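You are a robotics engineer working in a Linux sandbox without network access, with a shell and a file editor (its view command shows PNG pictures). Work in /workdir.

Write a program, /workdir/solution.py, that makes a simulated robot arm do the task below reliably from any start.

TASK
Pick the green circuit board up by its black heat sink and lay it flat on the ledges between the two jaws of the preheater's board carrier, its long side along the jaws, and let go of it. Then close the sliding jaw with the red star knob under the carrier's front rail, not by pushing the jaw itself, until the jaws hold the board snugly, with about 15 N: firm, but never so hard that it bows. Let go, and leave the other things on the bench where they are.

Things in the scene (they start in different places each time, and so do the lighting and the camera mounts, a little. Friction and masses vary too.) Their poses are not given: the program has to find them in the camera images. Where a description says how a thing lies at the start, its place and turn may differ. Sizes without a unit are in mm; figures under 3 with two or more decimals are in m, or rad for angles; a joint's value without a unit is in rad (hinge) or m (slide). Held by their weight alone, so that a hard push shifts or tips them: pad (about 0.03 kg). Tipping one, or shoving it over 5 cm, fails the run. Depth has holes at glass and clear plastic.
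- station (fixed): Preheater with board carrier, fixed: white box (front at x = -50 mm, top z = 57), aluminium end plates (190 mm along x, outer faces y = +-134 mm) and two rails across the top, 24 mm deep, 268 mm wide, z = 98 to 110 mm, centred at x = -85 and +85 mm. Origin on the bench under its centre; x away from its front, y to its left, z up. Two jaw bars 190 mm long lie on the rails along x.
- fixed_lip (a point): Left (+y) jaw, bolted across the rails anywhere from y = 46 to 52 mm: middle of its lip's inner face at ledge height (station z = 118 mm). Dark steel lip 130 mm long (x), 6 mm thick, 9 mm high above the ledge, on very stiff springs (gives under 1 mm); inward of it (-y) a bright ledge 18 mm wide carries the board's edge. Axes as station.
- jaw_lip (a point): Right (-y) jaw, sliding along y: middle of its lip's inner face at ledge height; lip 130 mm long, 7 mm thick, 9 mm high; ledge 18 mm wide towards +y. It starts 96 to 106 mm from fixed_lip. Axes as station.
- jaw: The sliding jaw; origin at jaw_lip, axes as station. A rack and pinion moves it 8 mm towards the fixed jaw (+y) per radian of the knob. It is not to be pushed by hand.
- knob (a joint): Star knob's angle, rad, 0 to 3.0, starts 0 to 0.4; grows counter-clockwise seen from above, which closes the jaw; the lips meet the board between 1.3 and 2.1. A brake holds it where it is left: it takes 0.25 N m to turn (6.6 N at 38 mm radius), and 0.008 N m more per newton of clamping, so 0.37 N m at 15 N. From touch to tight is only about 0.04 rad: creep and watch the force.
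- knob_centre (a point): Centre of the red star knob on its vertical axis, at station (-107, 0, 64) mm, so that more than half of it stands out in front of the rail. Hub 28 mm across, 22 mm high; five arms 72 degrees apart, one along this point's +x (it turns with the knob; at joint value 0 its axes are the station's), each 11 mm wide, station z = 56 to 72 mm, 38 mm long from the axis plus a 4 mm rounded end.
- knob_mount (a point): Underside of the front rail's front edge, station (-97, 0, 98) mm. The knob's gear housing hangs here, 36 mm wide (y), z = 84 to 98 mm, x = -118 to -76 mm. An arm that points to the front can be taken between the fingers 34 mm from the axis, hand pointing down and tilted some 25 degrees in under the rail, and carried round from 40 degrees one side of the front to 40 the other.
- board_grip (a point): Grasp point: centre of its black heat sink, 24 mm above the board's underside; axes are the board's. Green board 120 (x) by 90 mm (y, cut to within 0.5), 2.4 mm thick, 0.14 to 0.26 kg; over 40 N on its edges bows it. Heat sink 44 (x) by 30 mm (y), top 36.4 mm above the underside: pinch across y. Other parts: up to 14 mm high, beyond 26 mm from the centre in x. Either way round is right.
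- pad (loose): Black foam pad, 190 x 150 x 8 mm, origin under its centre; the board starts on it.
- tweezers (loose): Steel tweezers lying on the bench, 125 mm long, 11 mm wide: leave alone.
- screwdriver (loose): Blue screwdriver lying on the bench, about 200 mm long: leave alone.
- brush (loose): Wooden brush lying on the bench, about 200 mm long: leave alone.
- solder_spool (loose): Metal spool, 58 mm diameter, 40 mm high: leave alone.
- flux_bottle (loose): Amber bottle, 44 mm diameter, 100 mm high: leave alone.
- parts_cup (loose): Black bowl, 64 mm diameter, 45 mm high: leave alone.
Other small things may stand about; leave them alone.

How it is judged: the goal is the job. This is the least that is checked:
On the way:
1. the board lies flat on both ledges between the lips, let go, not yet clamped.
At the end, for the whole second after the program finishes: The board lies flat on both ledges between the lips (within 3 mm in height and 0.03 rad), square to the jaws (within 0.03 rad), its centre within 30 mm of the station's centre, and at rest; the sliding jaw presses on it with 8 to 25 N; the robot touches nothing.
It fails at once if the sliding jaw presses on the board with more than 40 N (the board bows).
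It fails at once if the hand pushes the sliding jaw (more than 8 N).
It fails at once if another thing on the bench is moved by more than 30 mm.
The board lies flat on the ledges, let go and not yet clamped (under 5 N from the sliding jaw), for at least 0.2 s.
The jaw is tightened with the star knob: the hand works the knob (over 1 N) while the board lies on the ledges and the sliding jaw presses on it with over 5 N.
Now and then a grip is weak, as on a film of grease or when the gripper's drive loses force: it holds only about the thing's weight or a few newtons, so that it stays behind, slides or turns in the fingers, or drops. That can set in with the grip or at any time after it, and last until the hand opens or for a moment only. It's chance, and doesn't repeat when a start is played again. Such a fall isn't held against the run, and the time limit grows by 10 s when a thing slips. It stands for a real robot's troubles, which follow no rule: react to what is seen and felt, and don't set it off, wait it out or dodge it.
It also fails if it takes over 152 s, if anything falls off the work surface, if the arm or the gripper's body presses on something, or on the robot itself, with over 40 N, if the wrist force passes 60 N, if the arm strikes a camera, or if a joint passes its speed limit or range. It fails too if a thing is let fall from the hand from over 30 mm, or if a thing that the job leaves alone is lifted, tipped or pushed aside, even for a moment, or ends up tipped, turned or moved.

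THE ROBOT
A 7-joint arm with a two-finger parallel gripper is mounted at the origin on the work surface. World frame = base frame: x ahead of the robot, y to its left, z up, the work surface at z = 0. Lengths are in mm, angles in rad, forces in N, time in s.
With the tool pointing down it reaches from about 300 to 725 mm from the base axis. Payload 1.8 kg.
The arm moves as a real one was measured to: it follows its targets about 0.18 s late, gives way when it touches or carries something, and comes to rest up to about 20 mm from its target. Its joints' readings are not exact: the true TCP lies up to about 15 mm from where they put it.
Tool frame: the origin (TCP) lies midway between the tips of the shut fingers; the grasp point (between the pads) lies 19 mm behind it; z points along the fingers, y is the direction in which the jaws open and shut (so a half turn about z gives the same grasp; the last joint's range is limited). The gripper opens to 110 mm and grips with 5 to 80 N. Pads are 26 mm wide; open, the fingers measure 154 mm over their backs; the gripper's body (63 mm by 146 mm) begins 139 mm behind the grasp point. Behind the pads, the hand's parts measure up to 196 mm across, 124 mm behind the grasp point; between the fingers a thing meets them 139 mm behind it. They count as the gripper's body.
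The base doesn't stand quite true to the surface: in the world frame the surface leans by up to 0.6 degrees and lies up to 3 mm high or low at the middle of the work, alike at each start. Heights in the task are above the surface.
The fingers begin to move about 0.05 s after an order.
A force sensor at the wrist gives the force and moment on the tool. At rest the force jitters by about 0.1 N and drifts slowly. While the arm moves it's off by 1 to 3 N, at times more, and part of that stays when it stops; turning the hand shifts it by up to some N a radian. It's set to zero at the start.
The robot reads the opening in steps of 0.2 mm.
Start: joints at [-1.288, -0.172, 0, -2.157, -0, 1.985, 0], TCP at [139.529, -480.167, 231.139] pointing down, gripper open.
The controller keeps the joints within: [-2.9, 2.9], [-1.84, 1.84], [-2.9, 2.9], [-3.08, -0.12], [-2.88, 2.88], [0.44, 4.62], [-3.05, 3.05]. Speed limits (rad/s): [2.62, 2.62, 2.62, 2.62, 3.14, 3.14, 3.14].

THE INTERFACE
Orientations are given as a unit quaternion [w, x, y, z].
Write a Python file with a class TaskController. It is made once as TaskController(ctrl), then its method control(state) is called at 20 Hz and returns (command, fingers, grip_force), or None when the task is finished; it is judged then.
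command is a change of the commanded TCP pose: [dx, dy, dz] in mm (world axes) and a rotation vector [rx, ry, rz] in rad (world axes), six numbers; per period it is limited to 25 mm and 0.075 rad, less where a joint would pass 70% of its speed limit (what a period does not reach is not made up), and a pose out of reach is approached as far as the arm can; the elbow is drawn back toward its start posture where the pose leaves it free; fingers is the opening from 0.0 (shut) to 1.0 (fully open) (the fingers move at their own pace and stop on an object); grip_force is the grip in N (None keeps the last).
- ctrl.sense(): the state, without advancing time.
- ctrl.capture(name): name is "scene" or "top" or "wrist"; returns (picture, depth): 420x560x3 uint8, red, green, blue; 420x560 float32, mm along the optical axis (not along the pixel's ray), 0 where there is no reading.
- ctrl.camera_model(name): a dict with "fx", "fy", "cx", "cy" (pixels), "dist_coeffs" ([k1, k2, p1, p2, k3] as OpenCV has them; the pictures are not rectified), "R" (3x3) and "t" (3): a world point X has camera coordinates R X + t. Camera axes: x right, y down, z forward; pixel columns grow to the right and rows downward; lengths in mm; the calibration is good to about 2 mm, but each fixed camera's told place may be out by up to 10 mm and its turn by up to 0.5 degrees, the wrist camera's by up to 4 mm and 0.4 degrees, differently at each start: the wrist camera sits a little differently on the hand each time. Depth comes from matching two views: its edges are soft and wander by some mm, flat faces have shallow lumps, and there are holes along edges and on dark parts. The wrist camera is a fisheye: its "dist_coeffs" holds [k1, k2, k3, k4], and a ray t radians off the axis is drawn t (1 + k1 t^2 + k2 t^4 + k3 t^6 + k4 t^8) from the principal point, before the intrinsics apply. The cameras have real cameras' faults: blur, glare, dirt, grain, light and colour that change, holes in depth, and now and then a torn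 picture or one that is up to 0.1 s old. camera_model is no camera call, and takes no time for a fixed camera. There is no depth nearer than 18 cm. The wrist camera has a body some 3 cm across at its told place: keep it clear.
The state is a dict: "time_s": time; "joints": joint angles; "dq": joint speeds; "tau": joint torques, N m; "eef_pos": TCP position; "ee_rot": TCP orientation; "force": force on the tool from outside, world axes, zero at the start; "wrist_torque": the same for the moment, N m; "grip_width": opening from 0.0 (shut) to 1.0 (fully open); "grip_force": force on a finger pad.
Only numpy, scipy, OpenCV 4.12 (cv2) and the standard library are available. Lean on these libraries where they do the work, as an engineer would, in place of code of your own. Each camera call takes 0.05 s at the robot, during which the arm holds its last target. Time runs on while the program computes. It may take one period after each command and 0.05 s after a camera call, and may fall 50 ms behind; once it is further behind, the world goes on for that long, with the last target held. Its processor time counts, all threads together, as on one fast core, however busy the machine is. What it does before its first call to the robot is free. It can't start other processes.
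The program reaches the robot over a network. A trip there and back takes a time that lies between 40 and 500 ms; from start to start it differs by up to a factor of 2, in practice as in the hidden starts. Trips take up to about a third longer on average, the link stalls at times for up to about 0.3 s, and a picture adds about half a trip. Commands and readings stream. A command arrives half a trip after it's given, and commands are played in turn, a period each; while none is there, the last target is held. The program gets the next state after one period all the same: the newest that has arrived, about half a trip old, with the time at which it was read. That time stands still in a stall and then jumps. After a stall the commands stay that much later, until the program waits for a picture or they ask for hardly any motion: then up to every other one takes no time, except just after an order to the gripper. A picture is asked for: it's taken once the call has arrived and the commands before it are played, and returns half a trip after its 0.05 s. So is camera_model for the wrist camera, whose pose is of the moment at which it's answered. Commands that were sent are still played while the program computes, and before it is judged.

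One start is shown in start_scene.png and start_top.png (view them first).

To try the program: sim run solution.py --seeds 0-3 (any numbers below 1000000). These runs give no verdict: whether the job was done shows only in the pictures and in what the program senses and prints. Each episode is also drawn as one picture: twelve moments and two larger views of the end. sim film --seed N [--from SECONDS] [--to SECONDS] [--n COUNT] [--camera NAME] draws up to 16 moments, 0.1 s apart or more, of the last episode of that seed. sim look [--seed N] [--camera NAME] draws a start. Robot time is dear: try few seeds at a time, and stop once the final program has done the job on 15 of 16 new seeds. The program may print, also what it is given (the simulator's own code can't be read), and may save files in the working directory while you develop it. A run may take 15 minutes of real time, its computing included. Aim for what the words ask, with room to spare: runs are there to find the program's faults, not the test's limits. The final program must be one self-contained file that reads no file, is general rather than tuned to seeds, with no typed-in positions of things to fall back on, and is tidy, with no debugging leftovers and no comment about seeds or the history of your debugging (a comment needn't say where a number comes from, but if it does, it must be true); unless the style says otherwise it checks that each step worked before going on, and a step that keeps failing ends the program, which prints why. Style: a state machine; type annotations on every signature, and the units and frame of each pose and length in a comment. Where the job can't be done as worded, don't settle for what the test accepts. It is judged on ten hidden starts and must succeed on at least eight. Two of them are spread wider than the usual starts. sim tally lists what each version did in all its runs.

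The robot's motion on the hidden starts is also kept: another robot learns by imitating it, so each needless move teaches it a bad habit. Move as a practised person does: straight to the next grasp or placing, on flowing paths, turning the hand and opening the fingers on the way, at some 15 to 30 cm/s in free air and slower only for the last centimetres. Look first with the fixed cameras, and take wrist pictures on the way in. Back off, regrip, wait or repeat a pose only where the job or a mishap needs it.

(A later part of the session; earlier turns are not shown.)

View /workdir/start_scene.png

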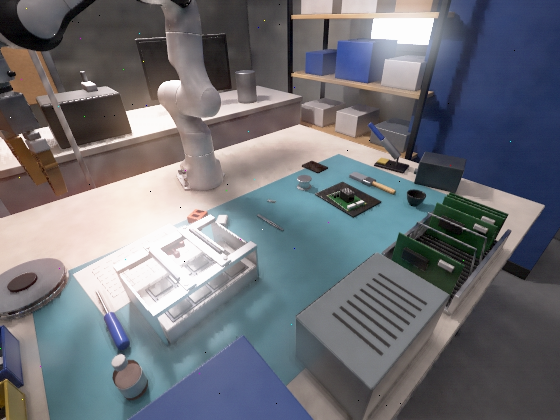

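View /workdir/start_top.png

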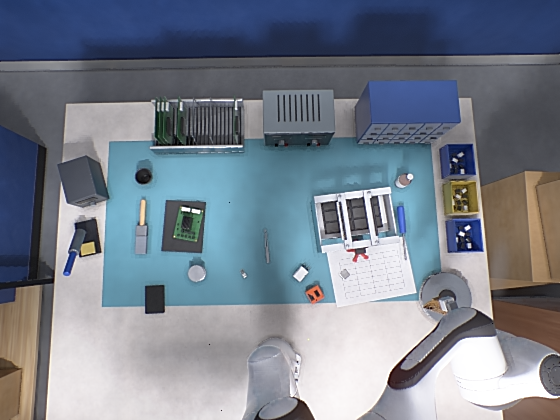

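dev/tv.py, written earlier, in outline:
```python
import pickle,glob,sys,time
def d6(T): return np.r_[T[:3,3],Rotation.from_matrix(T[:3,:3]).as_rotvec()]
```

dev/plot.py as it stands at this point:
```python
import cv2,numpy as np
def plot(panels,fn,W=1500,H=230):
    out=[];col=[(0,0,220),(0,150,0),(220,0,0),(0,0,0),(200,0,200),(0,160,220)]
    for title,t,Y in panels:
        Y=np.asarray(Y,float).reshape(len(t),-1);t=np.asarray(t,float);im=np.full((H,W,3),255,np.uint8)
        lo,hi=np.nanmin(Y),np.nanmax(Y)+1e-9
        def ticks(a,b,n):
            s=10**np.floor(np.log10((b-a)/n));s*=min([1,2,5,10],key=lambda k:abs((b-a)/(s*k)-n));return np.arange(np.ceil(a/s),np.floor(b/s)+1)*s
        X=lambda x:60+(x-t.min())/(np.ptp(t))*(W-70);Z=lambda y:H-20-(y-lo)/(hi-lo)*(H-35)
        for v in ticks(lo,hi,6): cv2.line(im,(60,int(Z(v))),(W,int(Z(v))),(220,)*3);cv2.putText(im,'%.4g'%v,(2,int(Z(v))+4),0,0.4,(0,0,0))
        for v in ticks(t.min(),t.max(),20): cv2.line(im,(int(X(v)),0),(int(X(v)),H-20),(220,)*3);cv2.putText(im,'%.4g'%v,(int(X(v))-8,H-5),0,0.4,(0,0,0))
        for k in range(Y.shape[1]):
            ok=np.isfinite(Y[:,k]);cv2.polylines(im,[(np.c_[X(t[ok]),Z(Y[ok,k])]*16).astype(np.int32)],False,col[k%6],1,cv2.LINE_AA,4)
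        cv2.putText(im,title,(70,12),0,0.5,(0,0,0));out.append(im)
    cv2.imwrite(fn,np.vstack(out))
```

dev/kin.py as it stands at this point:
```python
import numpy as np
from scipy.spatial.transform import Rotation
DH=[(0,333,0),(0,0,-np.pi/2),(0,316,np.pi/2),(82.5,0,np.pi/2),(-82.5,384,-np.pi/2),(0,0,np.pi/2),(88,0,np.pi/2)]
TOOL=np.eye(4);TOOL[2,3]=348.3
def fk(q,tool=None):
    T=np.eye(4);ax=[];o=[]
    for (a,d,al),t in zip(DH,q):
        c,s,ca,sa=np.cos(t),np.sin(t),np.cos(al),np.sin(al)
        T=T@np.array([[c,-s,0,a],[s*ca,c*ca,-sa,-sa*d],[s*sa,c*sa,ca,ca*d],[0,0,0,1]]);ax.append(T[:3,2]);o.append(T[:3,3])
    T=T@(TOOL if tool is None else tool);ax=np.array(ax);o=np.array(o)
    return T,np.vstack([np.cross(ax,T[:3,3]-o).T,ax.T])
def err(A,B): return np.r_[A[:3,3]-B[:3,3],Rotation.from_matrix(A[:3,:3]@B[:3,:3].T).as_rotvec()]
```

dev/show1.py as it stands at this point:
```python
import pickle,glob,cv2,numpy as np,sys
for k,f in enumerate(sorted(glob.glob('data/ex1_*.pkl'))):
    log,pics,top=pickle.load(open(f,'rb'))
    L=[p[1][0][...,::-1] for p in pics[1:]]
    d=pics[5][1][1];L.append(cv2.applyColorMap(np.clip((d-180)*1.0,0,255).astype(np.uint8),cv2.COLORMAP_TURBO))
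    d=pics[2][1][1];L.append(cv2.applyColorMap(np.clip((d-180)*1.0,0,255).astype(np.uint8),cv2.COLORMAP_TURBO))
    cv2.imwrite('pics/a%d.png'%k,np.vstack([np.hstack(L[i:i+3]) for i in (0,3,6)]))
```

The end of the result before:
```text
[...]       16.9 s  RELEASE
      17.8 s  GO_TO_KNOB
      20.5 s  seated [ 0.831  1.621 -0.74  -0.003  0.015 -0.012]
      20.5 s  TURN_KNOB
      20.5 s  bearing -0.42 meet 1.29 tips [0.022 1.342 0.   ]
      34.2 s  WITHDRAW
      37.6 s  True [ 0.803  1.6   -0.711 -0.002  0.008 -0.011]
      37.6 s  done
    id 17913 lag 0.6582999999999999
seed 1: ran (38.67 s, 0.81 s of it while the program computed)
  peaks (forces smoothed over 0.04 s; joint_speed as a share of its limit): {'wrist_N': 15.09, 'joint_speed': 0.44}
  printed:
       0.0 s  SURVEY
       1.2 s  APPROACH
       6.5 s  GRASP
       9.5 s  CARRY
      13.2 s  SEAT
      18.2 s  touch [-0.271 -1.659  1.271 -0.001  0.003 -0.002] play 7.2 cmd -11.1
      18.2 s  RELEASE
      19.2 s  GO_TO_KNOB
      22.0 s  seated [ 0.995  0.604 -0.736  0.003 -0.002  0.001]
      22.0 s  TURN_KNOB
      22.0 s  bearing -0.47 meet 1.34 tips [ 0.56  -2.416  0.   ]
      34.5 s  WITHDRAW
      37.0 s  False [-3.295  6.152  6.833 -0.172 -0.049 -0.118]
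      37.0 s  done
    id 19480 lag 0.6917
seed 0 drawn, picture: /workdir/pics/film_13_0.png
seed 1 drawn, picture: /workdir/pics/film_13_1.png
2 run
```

```bash
cd /workdir; cat > dev/pl.py <<'E'
import sys;sys.path.insert(0,'dev')
from tv import *;from plot import plot
d=pickle.load(open('data/run_%s.pkl'%sys.argv[1],'rb'));log=d['log'];tags=sys.argv[2].split(',') if len(sys.argv)>2 else None
if tags: log=[l for l in log if l['tag'] in tags]
t=np.array([l['st']['time_s'] for l in log]);k=round(d['lag']/.05)
G=[log[max(0,i-k)]['goal'] for i in range(len(log))]
e=np.array([difference(l['pose'],g) for l,g in zip(log,G)])
P=[('err',t,np.clip(e[:,:3],-12,12)),('rot err',t,np.clip(e[:,3:],-.04,.04)),('offset',t,[l['offset'][:3] for l in log]),('F',t,[l['st']['force'] for l in log]),
 ('grip w,f',t,[(l['st']['grip_width']*110,l['st']['grip_force']) for l in log]),('speed,z',t,[(np.linalg.norm(l['goal'][:3,3]-log[max(i-1,0)]['goal'][:3,3])*20,l['pose'][2,3]) for i,l in enumerate(log)])]
tr=[(a,l['trace']) for a,l in zip(t,log) if l['trace']]
if tr:
    tt=[a for a,b in tr];T=np.array([b for a,b in tr]);P+=[('now lead meet',tt,T[:,[0,1,6]]),('torque',tt,T[:,2]),('ft fr fz',tt,T[:,3:6]),('torque v now',T[:,0],T[:,2])]
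plot(P,'pics/b.png',H=190)
E
python3 dev/pl.py 17913
```

View /workdir/pics/b.png

View /workdir/pics/film_13_0.png

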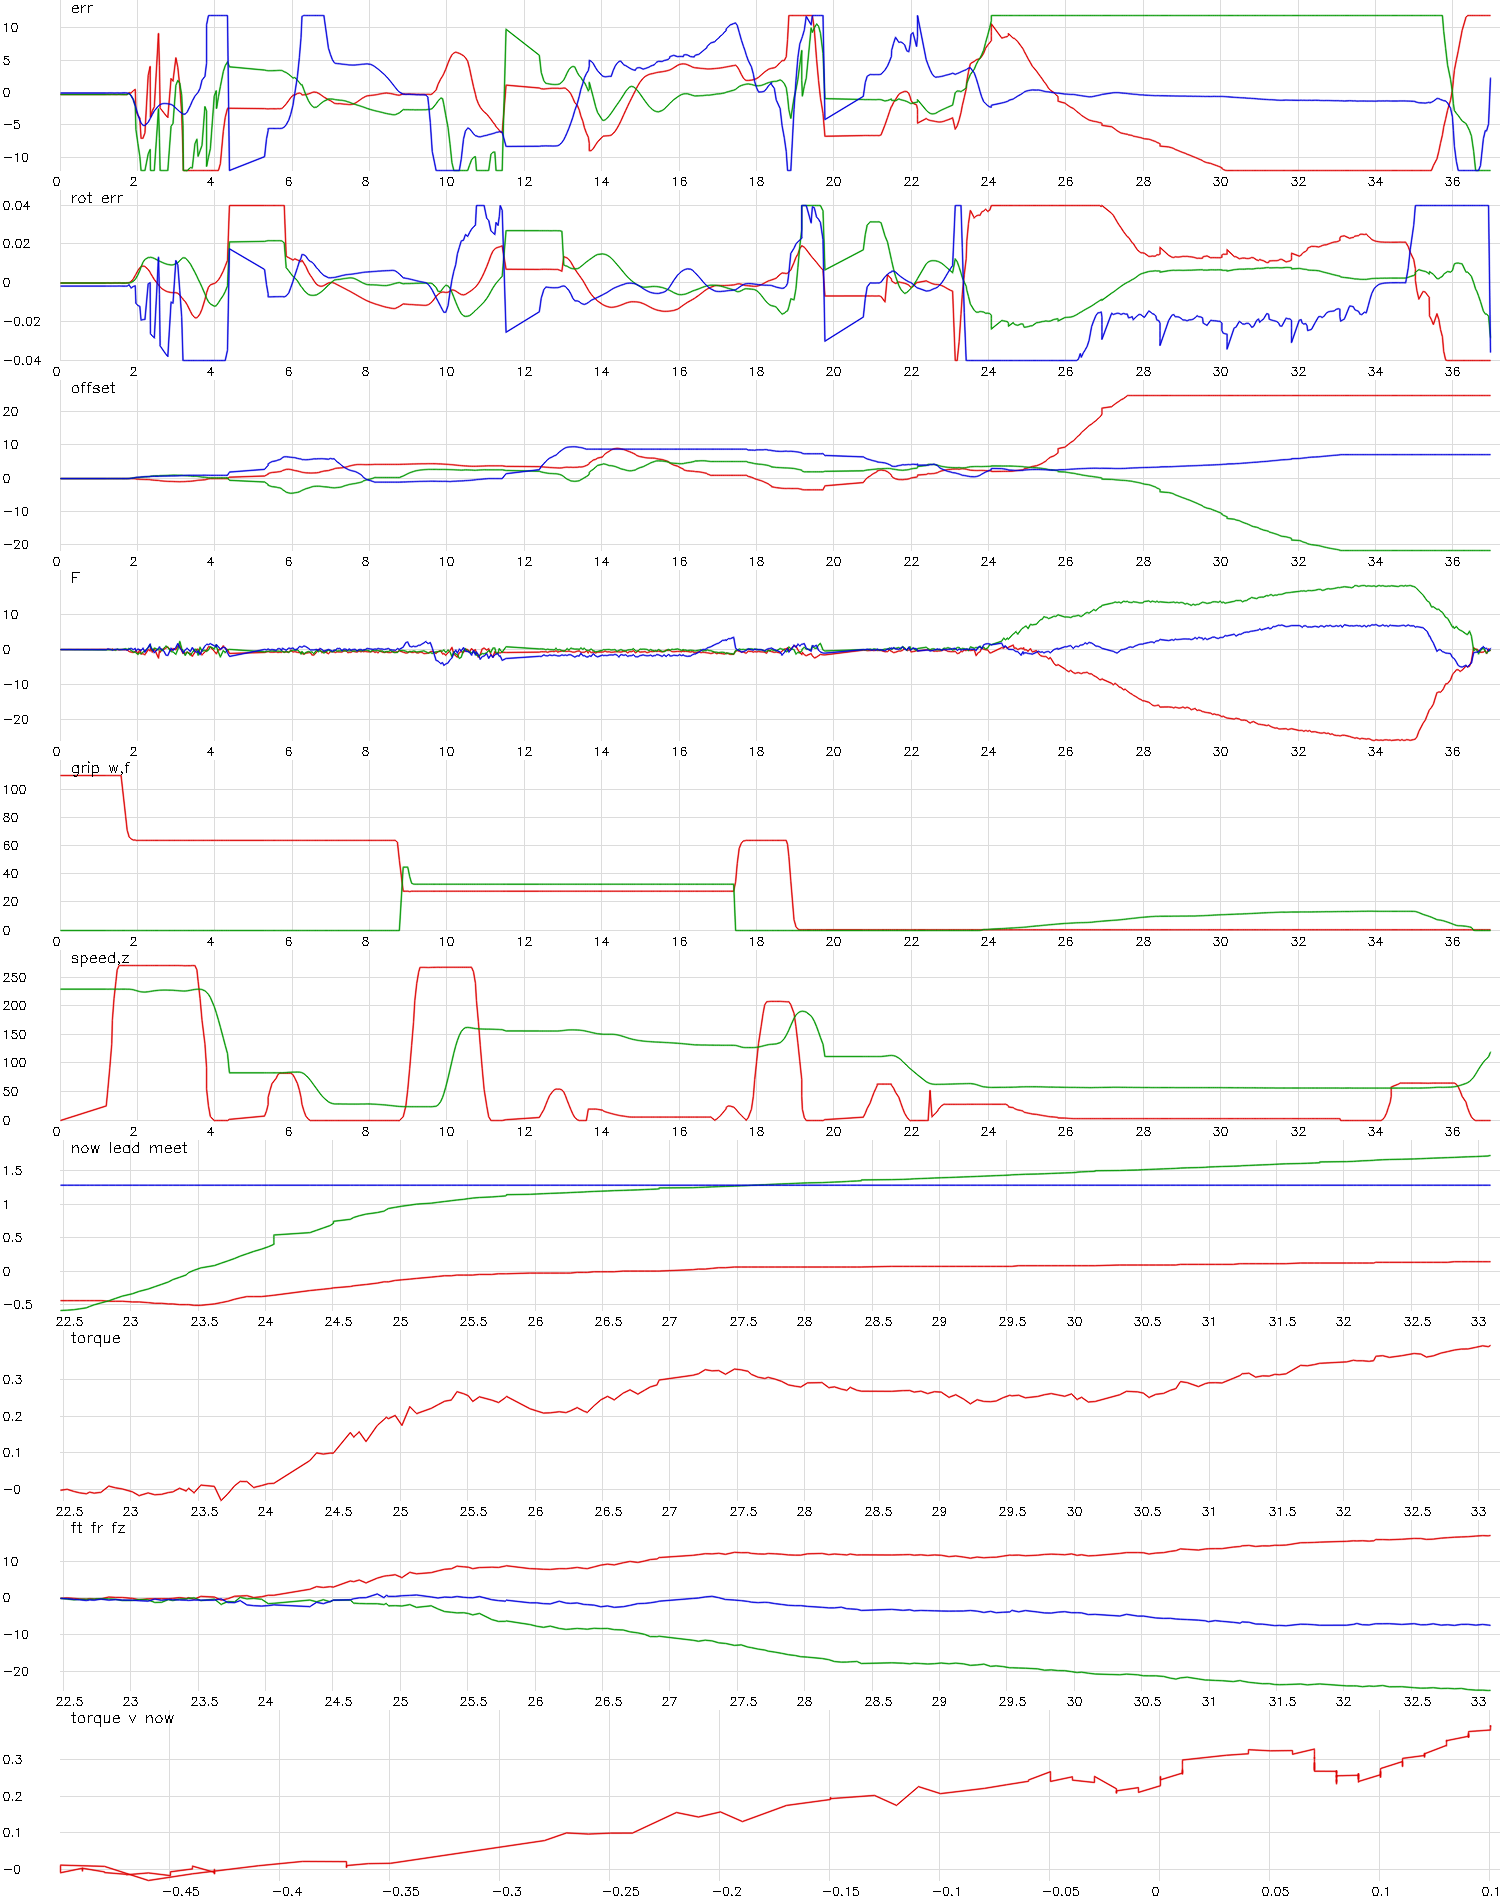

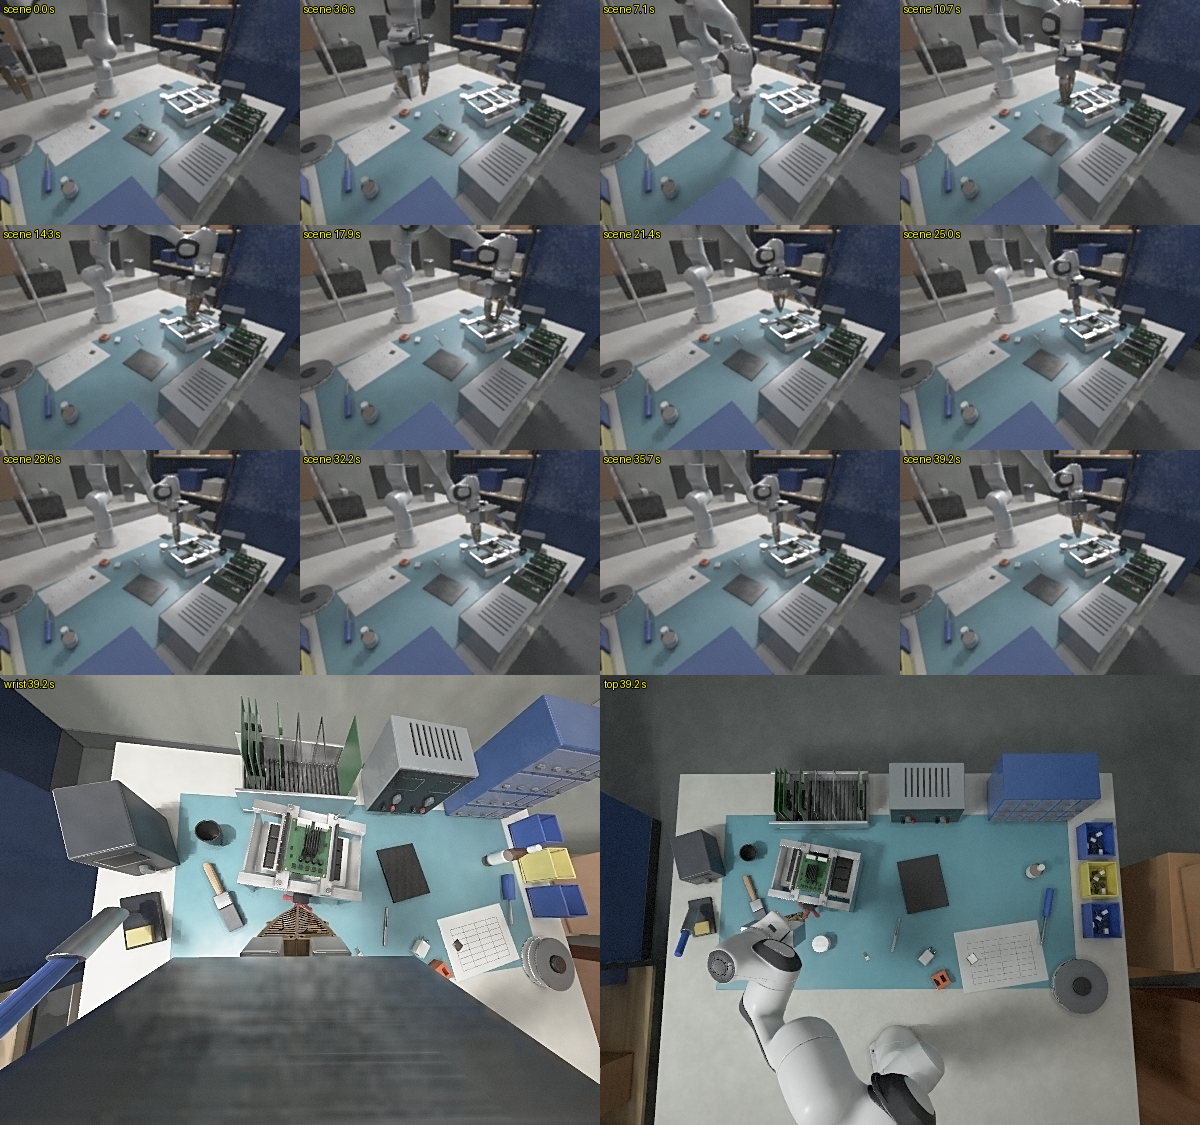

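```bash
cd /workdir; cat > dev/id2.py <<'E'
import sys;sys.path.insert(0,'dev')
from tv import *;from plot import plot;import kin
T_of=lambda st:pose(st['eef_pos'],Rotation.from_quat(st['ee_rot'],scalar_first=True).as_rotvec())
def load():
    out=[]
    for f in sorted(glob.glob('data/ex1_*.pkl')):
        log,pics,_=pickle.load(open(f,'rb'));rtt=np.median([p[4]['time_s']-p[3]['time_s'] for p in pics])
        out.append(([l[0] for l in log],[l[1] for l in log],rtt))
    for f in sorted(glob.glob('data/run_*.pkl'))[:8]:
        d=pickle.load(open(f,'rb'));log=d['log']
        out.append(([l['st'] for l in log],[moved(l['target'],np.r_[0,0,0,-l['skew']]) for l in log],d['lag']-.2))
    return out
rows=[]
for r,(S,T,rtt) in enumerate(load()):
    t=np.array([s['time_s'] for s in S]);play=np.maximum.accumulate(t+rtt+0.05)
    for i in range(1,len(t)): play[i]=max(play[i],play[i-1]+0.035)
    q=np.array([s['joints'] for s in S]);s=np.zeros(7)
    for i in range(1,len(S)):
        s=np.clip(s+(q[i]-q[i-1])/0.0007,-1,1)
        k=np.searchsorted(play,t[i])-1
        if k<8 or k+4>=len(T) or t[i]==t[i-1]: continue
        v=difference(T[k+4],T[k-6])/.5
        if np.linalg.norm(v[:3])>25 or np.linalg.norm(v[3:])>.15: continue
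        _,J=kin.fk(q[i]);J=J.copy();J[:3]/=1000
        _,Jf=kin.fk(q[i],pose((0,0,107)));Jf[:3]/=1000
        e=difference(T[k],T_of(S[i]));e[:3]/=1000
        rows.append((J,Jf,e,S[i]['force'],S[i]['dq'],s.copy(),r,t[i]))
J,Jf,e,F,dq,s,R,tt=[np.array(x) for x in zip(*rows)];print(len(e))
mov=np.abs(dq)>0.003
def pred(p):
    Kq=np.exp(p[:7]);Kx=np.repeat(np.exp(p[7:9]),3);f=p[9:16]
    K=np.diag(Kq)+np.einsum('nia,i,nib->nab',Jf,Kx,Jf)
    tau=-np.einsum('nia,ni->na',J[:,:3],F)+f*s+p[16:23]+p[23]*Jf[:,2]
    d=np.linalg.solve(K,tau[...,None])[...,0]+p[24]*dq
    return np.einsum('nia,na->ni',J,d)
W=np.array([1000]*3+[300]*3)
p0=np.r_[np.log([40,30,50,25,35,25,10,400,15]),[.7]*7,np.zeros(8),.18]
r=optimize.least_squares(lambda p:np.r_[((pred(p)-e)*W).ravel(),(p-p0)*3],p0,loss='soft_l1');p=r.x
print(np.exp(p[:9]),p[9:16],p[16:]);print((e*W).std(0),((pred(p)-e)*W).std(0),np.median(abs((pred(p)-e)*W),axis=0))
n=np.arange(len(e));plot([('ax%d'%a,n,np.c_[e[:,a],pred(p)[:,a]]*W[a]) for a in range(6)],'pics/b.png')
E
python3 dev/id2.py
```

View /workdir/pics/b.png

```text
1320
[ 20.416   1.941   0.271 247.241  25.086  17.876  10.25  507.152   7.527] [-0.599  0.619  0.118  2.705  0.284  0.129  0.281] [ 0.531  0.76   0.433  1.717 -0.156 -0.245  0.046  3.904  0.286]
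[12.222 20.551  3.268 10.022  3.758  5.495] [2.373 2.962 2.373 2.948 2.891 3.229] [1.426 1.913 1.112 1.479 1.178 1.297]
```

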